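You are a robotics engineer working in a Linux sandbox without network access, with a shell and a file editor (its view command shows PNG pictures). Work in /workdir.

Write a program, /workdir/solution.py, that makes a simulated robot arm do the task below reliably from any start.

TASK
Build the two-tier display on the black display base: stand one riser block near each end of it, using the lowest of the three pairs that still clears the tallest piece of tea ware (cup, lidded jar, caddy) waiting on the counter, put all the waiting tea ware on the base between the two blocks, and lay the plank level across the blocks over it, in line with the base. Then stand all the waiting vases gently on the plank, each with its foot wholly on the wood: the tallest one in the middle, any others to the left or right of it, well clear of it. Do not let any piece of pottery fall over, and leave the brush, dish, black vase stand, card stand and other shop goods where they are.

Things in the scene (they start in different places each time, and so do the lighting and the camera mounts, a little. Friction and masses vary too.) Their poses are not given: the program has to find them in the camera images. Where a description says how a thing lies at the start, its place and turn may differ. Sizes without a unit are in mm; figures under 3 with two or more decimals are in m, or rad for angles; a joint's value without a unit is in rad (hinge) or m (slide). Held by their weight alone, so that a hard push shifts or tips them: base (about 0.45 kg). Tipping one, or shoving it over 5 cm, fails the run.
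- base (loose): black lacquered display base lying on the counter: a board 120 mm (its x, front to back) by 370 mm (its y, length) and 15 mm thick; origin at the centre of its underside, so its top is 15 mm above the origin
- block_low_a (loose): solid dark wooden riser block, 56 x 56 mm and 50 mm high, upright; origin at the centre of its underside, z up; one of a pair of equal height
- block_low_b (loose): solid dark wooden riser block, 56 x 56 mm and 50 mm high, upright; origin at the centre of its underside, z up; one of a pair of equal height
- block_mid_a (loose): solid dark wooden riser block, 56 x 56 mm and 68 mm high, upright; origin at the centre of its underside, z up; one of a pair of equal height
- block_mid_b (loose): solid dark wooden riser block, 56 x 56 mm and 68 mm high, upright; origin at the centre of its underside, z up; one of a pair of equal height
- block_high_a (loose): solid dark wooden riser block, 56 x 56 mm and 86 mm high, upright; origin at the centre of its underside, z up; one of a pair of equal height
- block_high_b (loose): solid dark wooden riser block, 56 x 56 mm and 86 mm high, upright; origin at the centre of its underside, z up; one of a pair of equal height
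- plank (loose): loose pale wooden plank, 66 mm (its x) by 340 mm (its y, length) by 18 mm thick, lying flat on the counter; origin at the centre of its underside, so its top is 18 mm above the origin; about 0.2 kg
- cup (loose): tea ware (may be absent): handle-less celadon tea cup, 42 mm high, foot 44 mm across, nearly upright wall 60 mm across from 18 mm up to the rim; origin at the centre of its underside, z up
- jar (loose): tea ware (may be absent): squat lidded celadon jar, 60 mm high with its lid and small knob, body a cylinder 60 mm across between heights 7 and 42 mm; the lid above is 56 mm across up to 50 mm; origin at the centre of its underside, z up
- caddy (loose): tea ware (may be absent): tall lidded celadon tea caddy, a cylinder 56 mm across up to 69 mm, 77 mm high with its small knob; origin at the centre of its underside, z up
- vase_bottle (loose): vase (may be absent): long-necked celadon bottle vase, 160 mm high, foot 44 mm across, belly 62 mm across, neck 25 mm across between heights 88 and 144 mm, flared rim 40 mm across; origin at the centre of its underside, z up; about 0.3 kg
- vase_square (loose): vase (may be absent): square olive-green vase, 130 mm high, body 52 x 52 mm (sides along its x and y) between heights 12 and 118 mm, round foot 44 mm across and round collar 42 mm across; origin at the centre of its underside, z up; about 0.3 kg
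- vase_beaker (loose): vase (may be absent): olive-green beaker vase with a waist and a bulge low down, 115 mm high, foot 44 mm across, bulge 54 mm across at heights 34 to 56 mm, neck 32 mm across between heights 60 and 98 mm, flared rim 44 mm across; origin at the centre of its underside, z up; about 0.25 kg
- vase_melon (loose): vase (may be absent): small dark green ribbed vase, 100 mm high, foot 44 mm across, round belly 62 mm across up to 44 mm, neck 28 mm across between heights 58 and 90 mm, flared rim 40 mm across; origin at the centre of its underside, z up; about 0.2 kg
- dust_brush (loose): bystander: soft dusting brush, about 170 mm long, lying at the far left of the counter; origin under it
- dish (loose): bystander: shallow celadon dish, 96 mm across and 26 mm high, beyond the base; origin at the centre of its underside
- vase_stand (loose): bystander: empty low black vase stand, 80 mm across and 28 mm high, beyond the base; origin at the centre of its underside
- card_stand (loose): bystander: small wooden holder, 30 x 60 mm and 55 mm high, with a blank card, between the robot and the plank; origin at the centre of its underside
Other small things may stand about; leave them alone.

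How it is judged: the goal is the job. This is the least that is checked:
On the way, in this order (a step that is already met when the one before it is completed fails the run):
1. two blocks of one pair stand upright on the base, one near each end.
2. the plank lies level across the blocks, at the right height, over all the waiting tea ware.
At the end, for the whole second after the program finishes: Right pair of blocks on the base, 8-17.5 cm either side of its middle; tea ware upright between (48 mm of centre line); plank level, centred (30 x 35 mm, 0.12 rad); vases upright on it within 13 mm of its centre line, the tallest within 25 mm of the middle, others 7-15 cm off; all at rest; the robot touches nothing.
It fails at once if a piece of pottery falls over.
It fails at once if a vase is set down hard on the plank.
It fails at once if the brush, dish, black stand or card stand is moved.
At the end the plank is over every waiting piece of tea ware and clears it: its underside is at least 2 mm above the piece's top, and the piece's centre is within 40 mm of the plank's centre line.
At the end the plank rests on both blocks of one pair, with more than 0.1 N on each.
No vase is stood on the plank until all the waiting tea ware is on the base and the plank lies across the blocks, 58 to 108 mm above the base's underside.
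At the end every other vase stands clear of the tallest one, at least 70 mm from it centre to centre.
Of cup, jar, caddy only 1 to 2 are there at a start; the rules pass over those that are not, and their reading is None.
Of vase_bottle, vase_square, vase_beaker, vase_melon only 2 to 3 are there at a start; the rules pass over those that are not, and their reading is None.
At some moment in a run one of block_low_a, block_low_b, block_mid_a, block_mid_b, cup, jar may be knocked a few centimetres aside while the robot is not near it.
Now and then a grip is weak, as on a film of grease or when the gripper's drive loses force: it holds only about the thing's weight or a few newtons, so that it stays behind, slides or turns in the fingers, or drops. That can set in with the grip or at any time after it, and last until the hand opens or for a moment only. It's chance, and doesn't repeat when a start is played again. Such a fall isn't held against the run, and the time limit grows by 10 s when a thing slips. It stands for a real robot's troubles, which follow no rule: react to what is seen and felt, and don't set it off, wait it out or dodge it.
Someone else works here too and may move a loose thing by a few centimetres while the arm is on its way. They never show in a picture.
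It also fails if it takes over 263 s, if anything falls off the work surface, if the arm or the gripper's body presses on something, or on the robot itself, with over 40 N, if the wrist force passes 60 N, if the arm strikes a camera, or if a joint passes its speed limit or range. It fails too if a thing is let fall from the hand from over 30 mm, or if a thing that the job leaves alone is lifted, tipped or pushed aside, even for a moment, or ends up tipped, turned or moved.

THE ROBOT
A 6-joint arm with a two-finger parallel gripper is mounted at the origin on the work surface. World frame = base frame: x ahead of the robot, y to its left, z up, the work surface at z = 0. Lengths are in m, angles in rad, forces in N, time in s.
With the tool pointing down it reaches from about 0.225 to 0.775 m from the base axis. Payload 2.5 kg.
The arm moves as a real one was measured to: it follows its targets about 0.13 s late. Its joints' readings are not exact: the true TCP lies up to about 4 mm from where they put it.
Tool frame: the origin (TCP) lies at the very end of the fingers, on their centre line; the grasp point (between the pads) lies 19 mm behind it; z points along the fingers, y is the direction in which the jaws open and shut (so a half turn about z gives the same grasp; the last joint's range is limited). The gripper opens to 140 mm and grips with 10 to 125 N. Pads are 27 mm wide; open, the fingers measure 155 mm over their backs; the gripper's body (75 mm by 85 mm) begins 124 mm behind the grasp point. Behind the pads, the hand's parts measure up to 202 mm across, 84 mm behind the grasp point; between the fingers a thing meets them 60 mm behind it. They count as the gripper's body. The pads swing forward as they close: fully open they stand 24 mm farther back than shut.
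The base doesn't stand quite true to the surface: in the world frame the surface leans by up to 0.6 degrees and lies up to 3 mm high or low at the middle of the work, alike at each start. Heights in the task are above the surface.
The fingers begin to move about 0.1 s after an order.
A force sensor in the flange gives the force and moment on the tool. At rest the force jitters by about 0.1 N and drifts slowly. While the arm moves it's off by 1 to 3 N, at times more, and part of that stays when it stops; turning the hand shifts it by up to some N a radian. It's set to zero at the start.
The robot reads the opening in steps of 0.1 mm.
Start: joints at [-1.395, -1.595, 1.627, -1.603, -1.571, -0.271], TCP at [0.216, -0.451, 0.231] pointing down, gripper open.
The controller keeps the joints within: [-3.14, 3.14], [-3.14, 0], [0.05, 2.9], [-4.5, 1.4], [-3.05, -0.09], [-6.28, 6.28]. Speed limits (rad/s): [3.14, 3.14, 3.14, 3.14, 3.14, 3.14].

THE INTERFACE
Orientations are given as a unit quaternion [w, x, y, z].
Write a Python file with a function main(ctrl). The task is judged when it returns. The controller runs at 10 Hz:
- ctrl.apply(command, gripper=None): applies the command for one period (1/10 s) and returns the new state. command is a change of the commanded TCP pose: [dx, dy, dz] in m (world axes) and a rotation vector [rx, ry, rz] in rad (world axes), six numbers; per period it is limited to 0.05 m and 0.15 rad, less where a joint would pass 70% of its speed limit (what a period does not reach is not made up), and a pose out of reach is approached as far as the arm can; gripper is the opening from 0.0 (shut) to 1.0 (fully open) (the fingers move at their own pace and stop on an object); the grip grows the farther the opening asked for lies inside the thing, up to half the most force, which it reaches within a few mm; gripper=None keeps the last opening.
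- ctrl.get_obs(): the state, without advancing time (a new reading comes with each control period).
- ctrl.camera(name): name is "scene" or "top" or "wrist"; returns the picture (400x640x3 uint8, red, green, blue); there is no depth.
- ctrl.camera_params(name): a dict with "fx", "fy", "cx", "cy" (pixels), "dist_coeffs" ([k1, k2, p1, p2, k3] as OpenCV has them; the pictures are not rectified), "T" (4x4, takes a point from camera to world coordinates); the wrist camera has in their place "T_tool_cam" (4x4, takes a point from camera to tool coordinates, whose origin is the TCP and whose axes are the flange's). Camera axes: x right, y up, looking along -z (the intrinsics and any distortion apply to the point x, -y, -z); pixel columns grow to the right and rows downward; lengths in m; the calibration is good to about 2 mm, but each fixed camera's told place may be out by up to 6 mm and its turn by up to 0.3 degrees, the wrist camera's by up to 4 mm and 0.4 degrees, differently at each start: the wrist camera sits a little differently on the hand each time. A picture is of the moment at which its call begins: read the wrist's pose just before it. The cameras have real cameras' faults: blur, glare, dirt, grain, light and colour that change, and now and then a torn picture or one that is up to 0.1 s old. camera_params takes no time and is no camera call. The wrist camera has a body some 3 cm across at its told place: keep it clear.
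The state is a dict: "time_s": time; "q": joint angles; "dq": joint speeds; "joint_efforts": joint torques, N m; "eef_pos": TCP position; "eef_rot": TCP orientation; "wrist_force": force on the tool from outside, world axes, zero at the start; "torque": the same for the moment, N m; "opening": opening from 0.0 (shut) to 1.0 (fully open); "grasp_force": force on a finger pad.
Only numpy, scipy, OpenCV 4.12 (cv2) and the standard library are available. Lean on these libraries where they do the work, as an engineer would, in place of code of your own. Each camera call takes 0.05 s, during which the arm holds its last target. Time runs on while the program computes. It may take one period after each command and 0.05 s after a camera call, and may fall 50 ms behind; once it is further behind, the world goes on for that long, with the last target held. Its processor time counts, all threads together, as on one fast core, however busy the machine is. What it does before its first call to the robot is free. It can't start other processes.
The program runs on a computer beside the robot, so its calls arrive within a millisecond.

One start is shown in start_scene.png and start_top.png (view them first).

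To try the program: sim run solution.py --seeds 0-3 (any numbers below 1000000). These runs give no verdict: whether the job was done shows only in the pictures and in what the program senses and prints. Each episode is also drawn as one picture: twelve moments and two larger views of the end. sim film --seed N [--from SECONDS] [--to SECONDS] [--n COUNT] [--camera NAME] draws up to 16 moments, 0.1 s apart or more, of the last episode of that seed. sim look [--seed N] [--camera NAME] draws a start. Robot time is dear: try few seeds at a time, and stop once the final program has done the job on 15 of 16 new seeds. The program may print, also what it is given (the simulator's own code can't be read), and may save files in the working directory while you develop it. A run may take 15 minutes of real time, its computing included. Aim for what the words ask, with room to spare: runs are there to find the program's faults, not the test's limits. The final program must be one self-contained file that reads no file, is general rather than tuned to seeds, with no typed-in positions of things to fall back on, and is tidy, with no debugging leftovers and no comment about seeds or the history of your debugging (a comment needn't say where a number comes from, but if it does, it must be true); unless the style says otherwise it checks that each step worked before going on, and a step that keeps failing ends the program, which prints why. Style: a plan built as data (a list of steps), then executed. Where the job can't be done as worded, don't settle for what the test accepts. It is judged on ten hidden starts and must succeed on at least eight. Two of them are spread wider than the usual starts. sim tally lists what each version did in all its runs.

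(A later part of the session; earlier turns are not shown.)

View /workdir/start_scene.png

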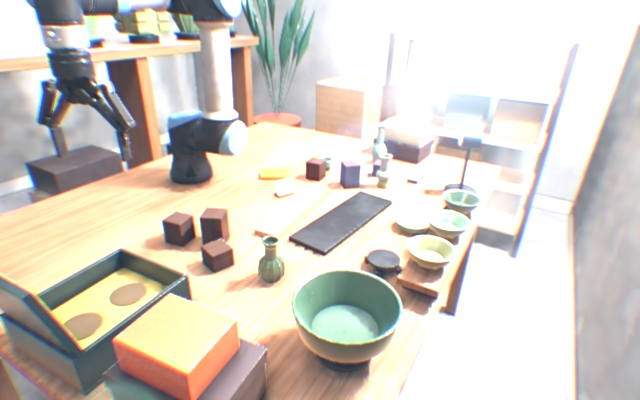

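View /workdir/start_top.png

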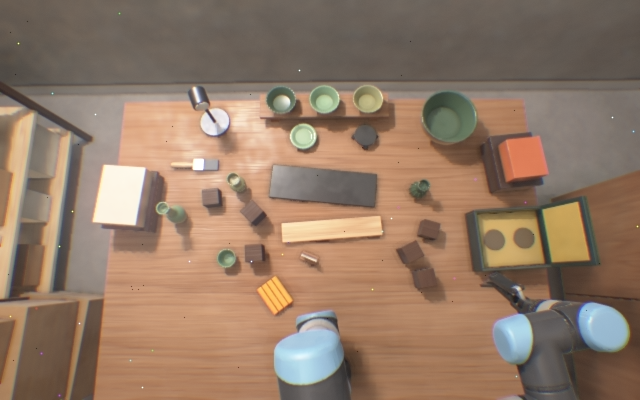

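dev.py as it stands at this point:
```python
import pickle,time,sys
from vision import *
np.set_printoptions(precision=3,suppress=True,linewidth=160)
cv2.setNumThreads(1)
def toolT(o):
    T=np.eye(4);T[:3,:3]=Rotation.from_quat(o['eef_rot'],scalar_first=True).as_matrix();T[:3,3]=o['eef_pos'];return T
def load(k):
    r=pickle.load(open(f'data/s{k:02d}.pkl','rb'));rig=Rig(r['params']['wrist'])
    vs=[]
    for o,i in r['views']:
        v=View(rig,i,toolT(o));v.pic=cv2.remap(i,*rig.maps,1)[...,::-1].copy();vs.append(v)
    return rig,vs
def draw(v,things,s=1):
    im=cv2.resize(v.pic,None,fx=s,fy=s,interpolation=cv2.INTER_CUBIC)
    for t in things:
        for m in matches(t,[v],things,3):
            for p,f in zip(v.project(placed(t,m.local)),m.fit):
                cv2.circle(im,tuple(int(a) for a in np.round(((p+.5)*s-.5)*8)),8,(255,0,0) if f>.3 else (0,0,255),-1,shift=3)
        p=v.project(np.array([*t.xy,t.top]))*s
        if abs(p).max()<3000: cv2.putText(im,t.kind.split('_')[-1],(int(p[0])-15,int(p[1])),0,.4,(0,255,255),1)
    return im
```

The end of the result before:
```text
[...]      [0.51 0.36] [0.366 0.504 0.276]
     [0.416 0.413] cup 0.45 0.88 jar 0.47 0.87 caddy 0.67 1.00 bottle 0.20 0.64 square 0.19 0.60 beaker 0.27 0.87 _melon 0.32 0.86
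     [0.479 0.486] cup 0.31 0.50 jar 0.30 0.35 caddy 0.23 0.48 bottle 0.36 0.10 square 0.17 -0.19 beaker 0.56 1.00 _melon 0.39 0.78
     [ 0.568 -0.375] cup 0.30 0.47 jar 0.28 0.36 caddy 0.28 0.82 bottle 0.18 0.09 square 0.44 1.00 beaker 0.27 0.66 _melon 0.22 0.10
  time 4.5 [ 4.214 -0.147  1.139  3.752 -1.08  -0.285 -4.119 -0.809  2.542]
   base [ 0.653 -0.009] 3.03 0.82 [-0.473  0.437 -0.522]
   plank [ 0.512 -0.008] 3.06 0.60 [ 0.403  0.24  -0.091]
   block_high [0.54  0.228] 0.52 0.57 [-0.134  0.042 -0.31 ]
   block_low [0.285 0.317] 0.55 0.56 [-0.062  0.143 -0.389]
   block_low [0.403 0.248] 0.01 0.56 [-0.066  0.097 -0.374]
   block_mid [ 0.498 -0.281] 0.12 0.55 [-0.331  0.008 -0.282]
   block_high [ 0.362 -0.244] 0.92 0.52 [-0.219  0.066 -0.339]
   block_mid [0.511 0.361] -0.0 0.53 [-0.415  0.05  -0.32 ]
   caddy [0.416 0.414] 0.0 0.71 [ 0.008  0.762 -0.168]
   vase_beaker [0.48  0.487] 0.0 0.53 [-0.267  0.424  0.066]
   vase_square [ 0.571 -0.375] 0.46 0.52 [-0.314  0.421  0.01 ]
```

```bash
cd /workdir; cat > t4.py <<'E'
from dev import *
def crop(v,t,th,mark=True):
    p=v.project(np.array([*t.xy,t.shape.height/2]))
    if not(60<p[0]<580 and 50<p[1]<330) or not v.shows(p[None])[0]: return None
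    s=3
    im=draw(v,[t],s) if mark else cv2.resize(v.pic,None,fx=s,fy=s,interpolation=cv2.INTER_CUBIC)
    c=cv2.getRectSubPix(im,(300,270),(float(p[0]*s),float(p[1]*s)))
    return np.clip(c*(150/np.median(c[...,2])),0,255).astype(np.uint8)
rows=[]
for k,kind in [(5,'jar'),(10,'jar'),(10,'cup'),(7,'cup'),(9,'caddy'),(2,'vase_bottle'),(8,'vase_bottle'),(11,'vase_beaker'),(7,'vase_beaker'),(10,'vase_melon'),(3,'vase_melon'),(5,'vase_square')]:
    rig,vs=load(k);e,th=pickle.load(open(f'data/r{k}.res','rb'));rig.adjust(e);[v.aim() for v in vs]
    t=[x for x in th if x.kind==kind][0]
    vs.sort(key=lambda v:-np.linalg.norm(v.eye[:2]-t.xy))
    cs=[c for v in vs for c in (crop(v,t,th,False),crop(v,t,th)) if c is not None]
    cs=cs[:4]+cs[-2:] if len(cs)>6 else cs
    rows.append(np.hstack(cs+[np.zeros((270,300,3),np.uint8)]*(6-len(cs))))
cv2.imwrite('m1.png',np.vstack(rows[:6]));cv2.imwrite('m2.png',np.vstack(rows[6:]))
E
python3 t4.py
```

View /workdir/m1.png

View /workdir/m2.png

View /workdir/o2.png

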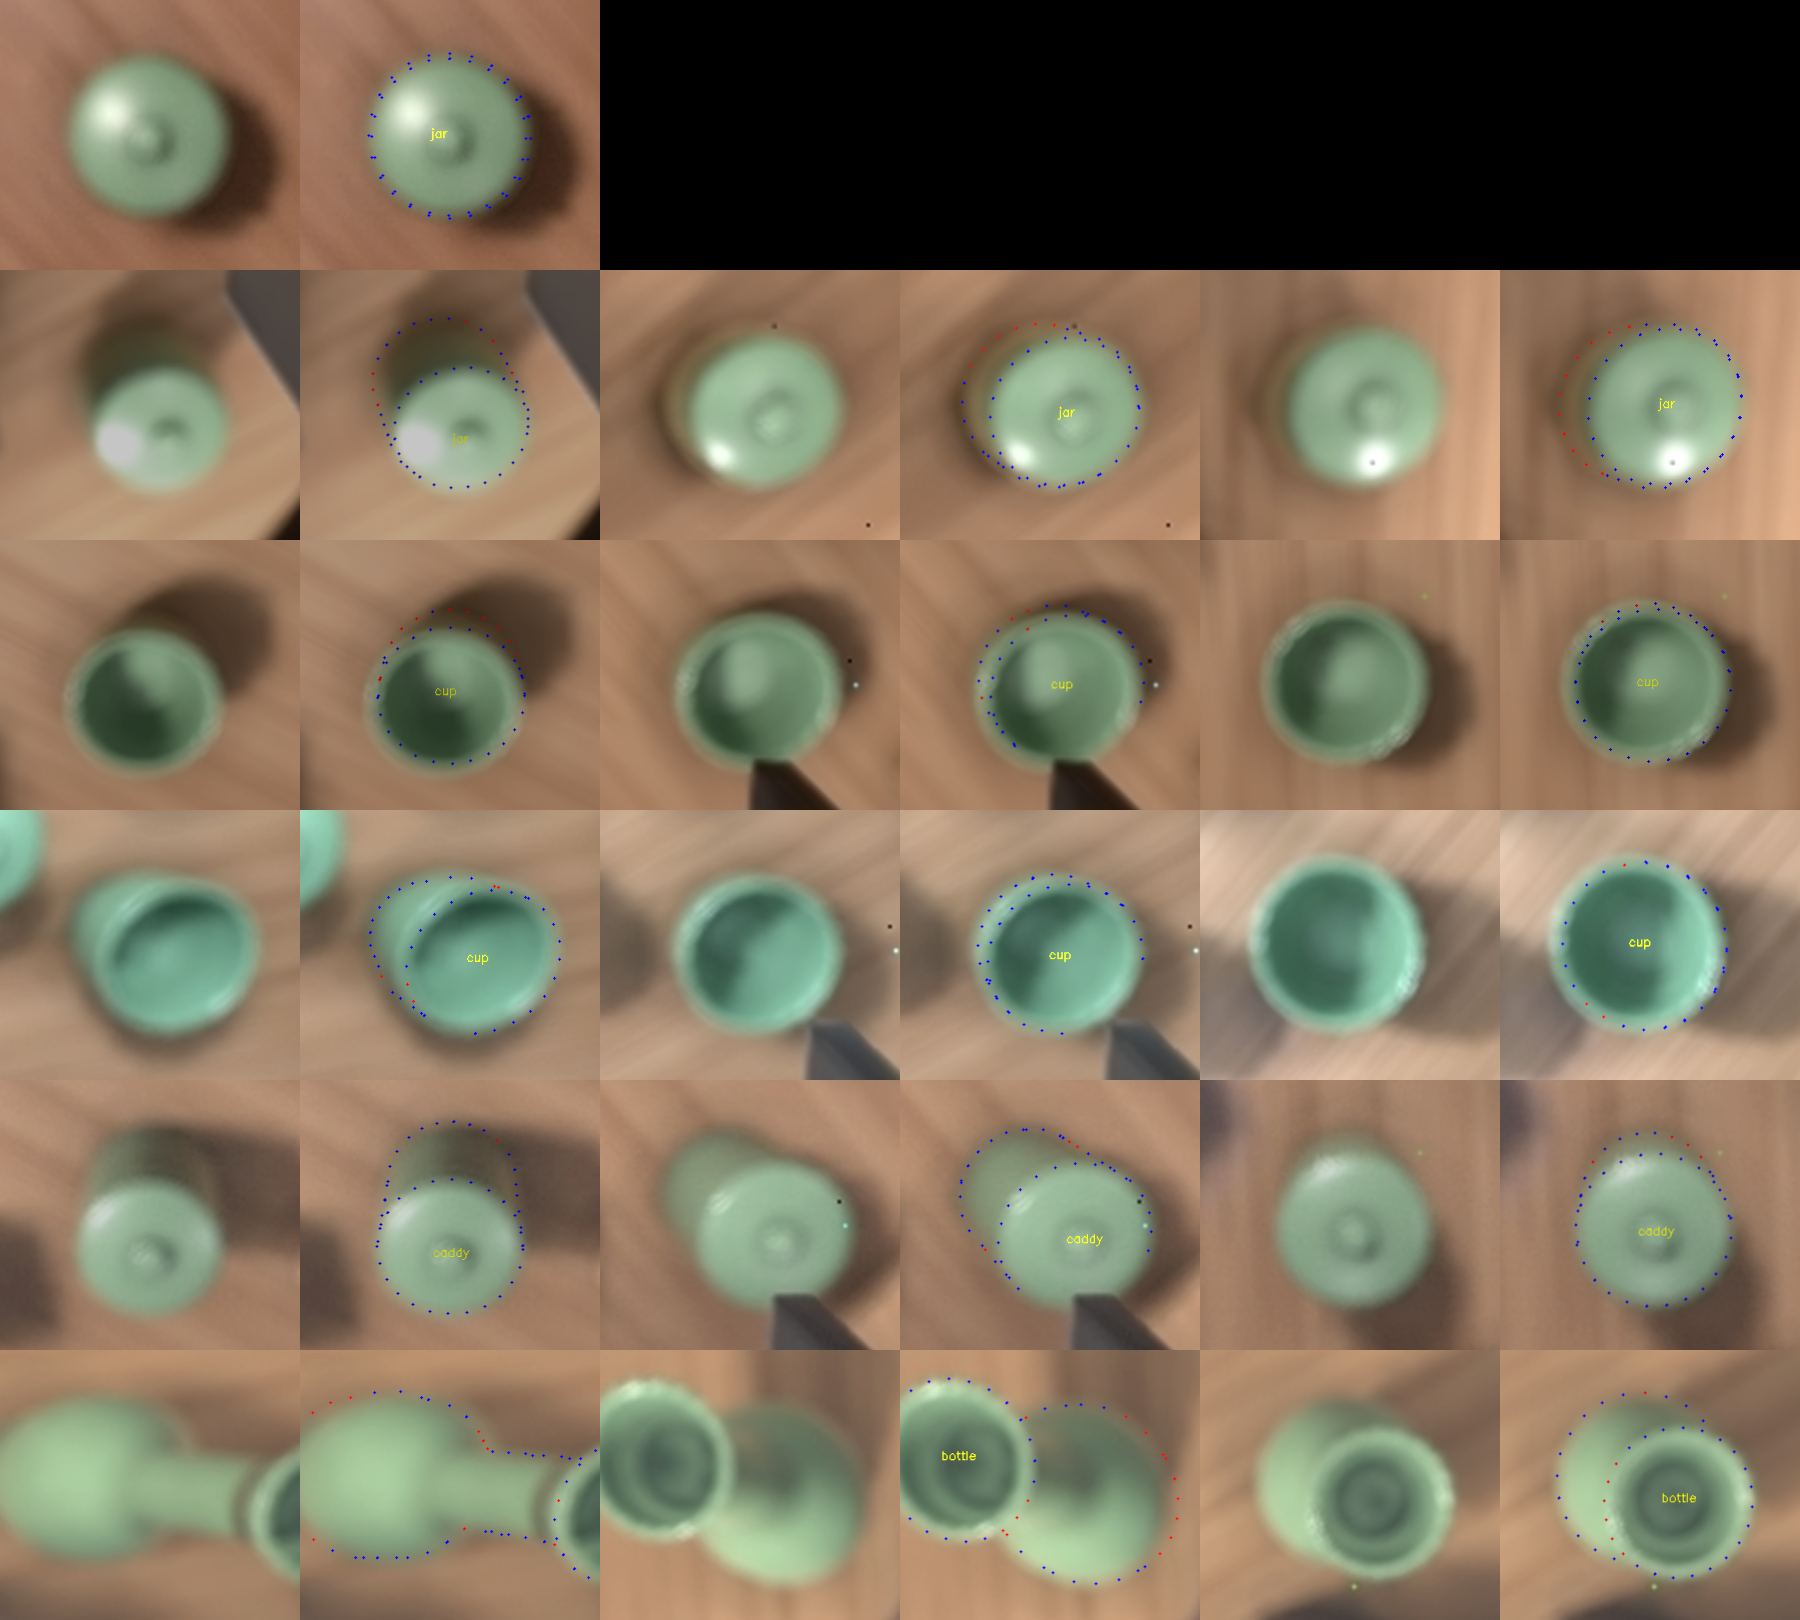

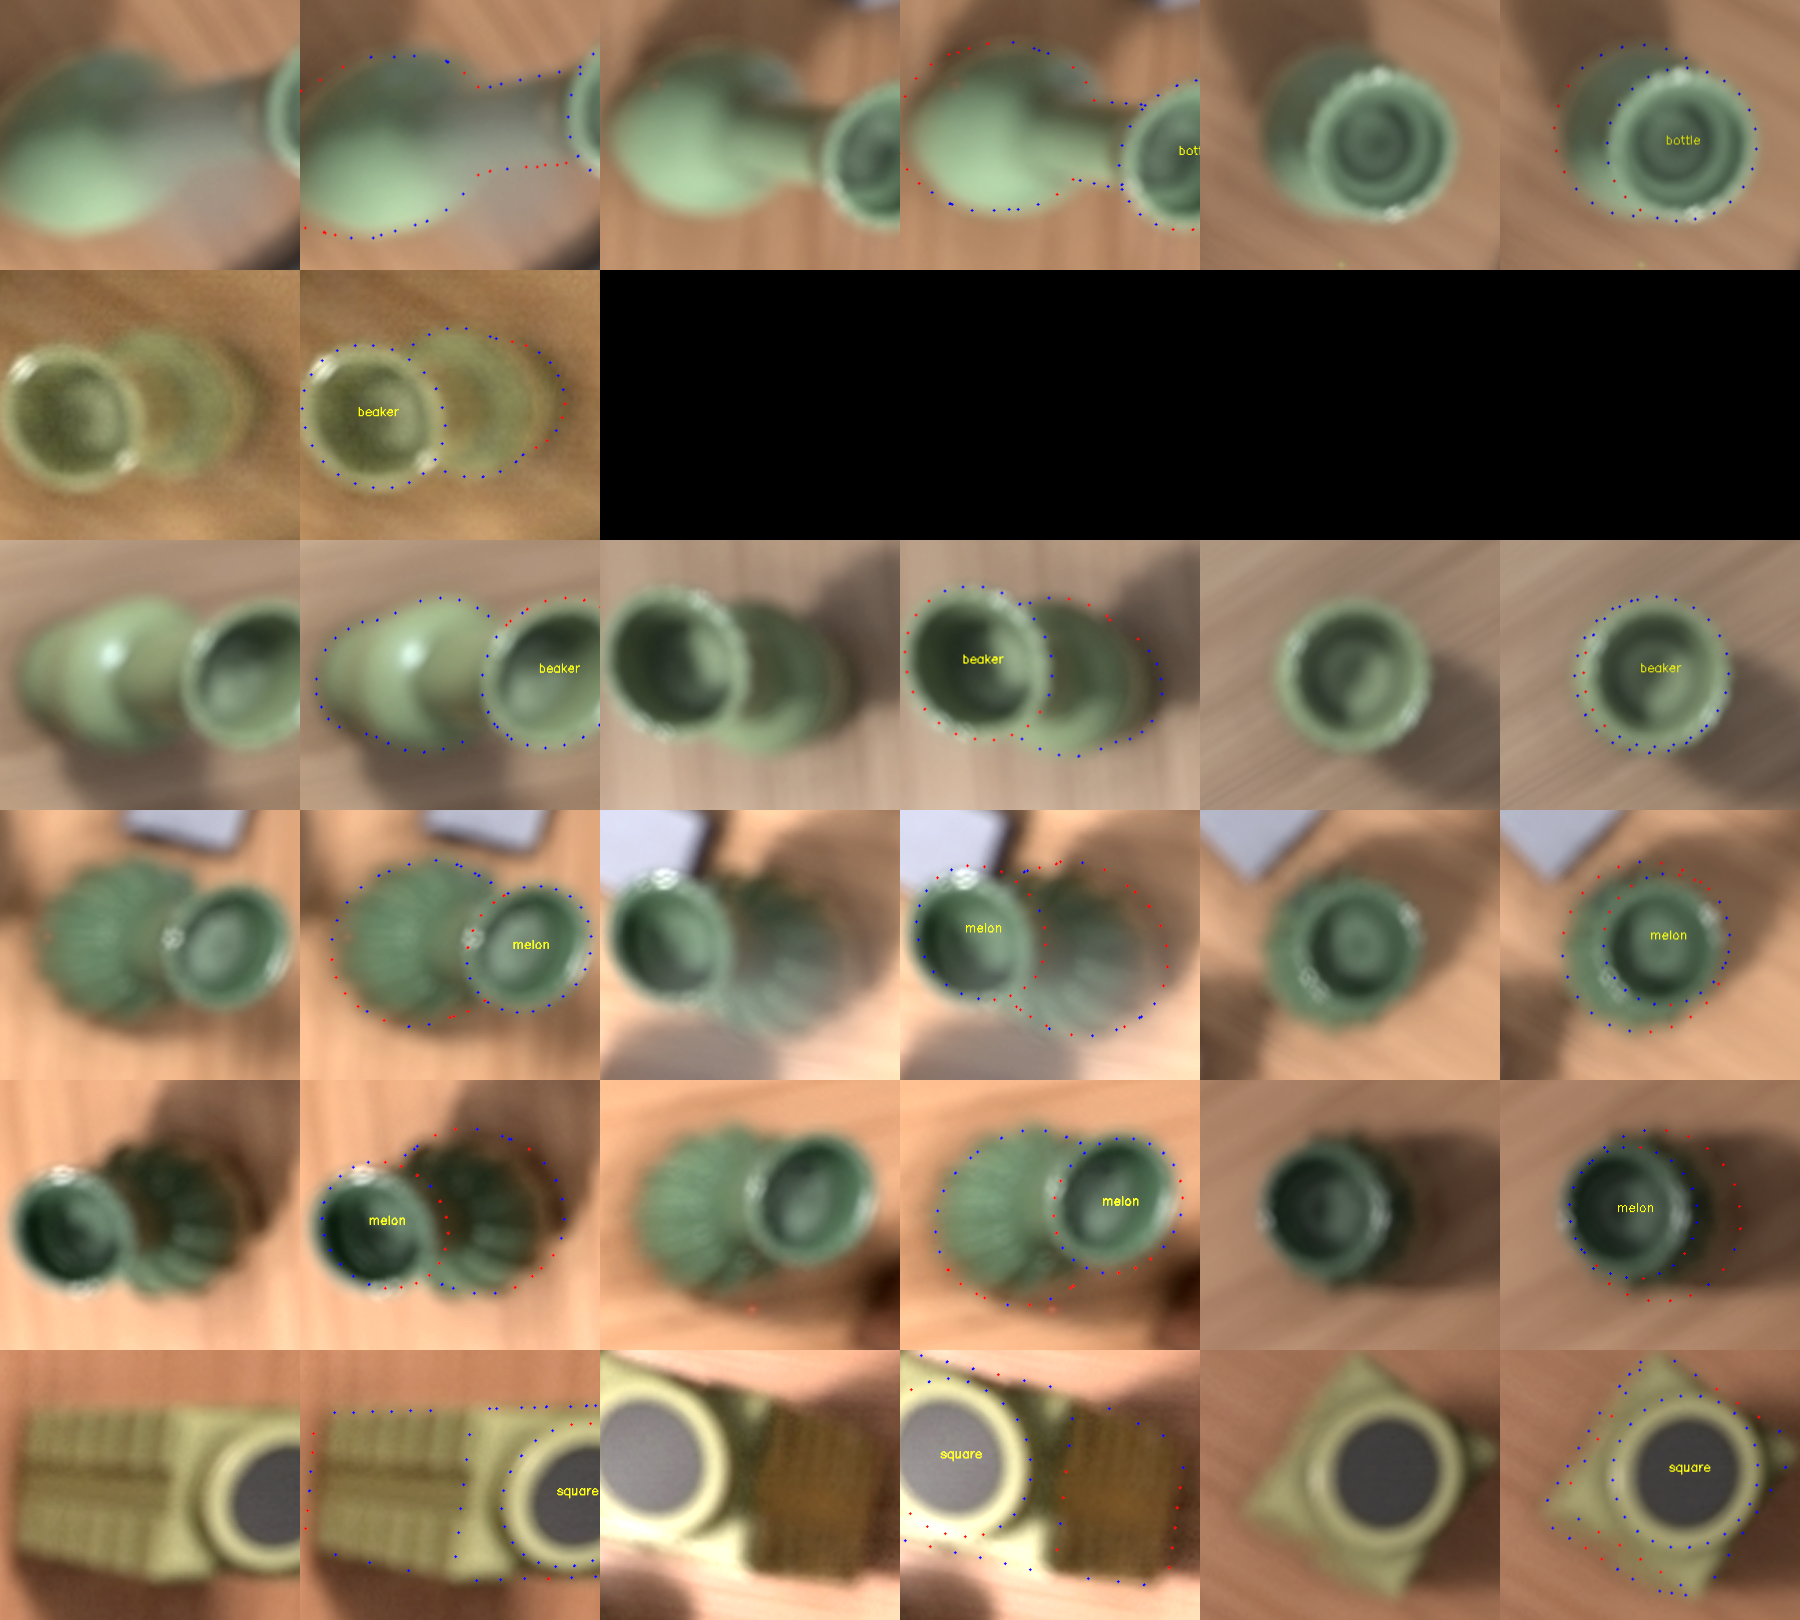

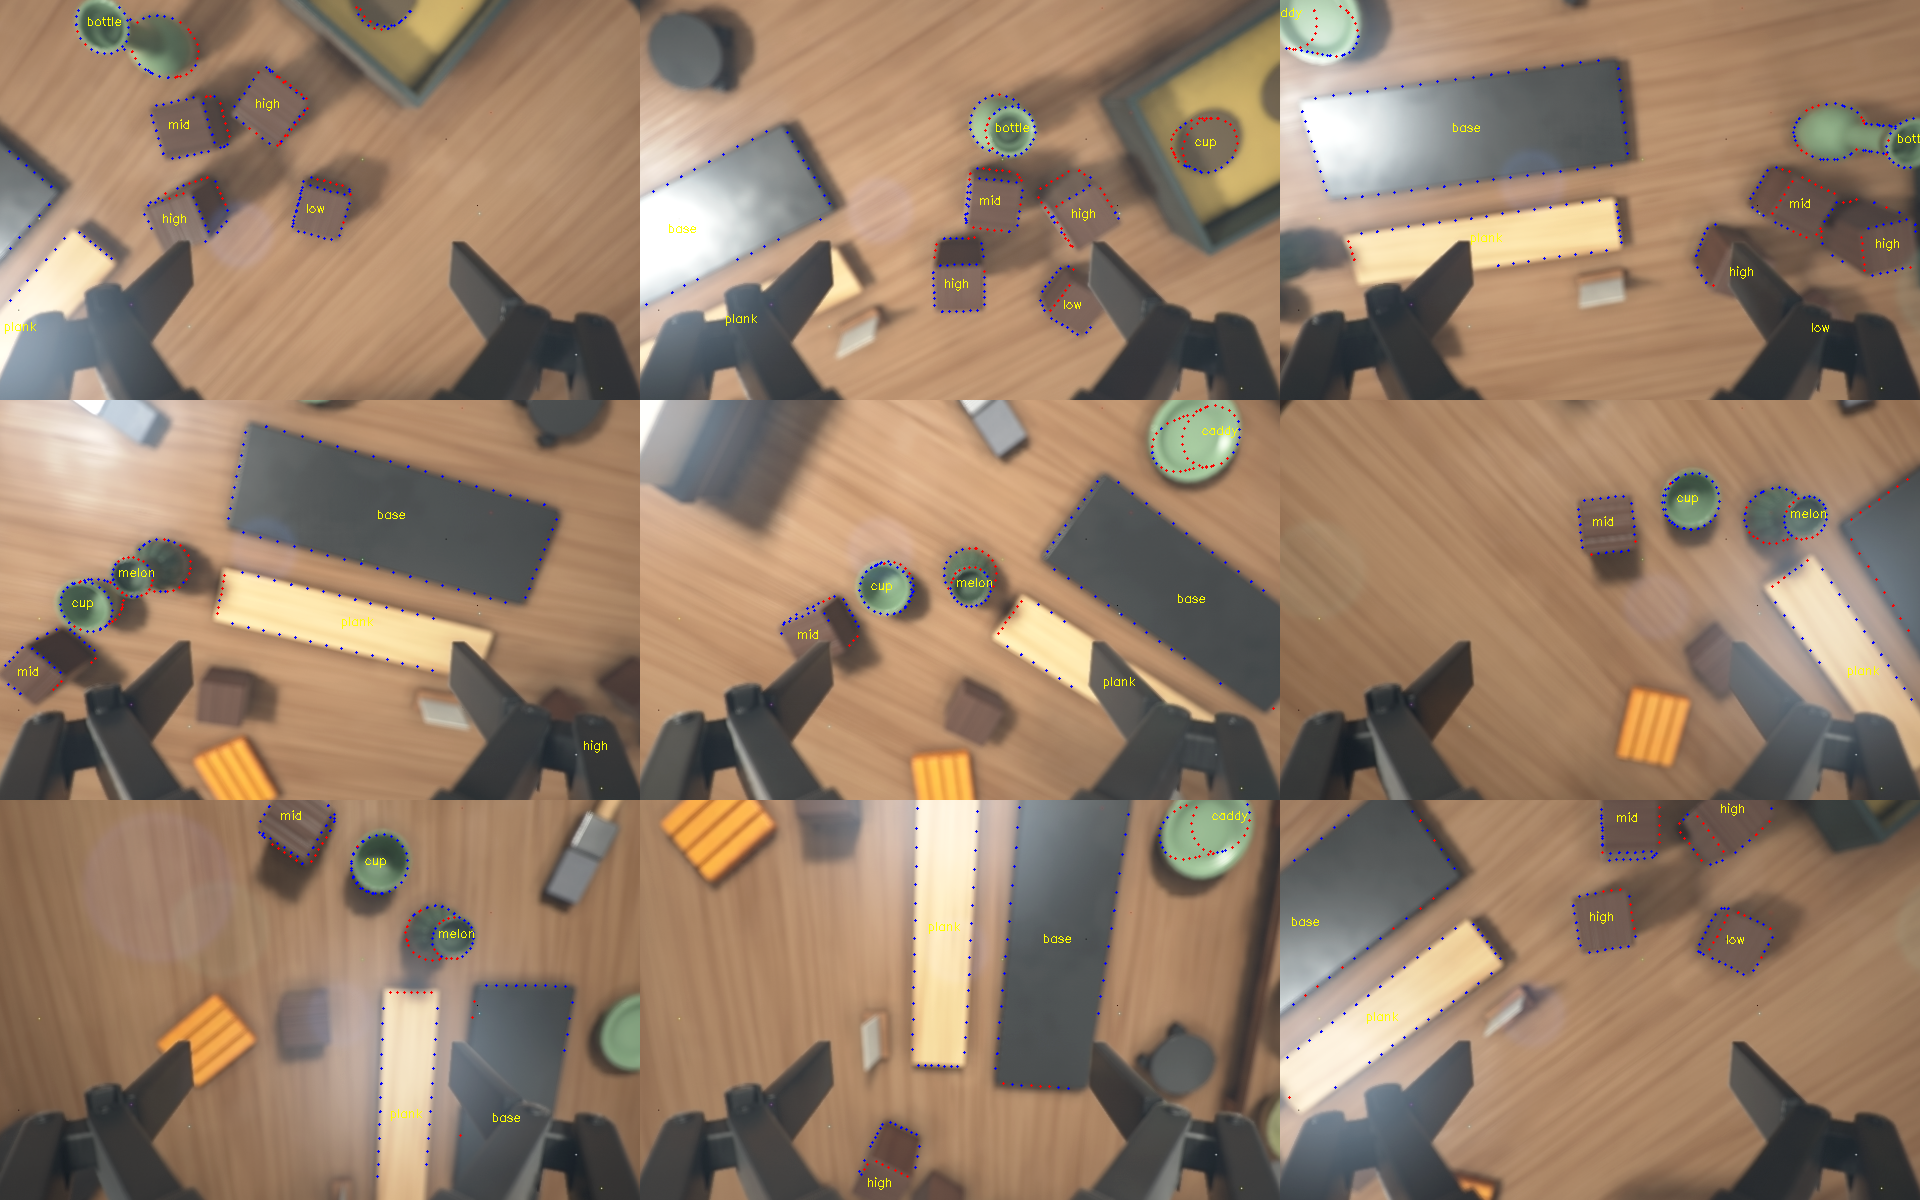

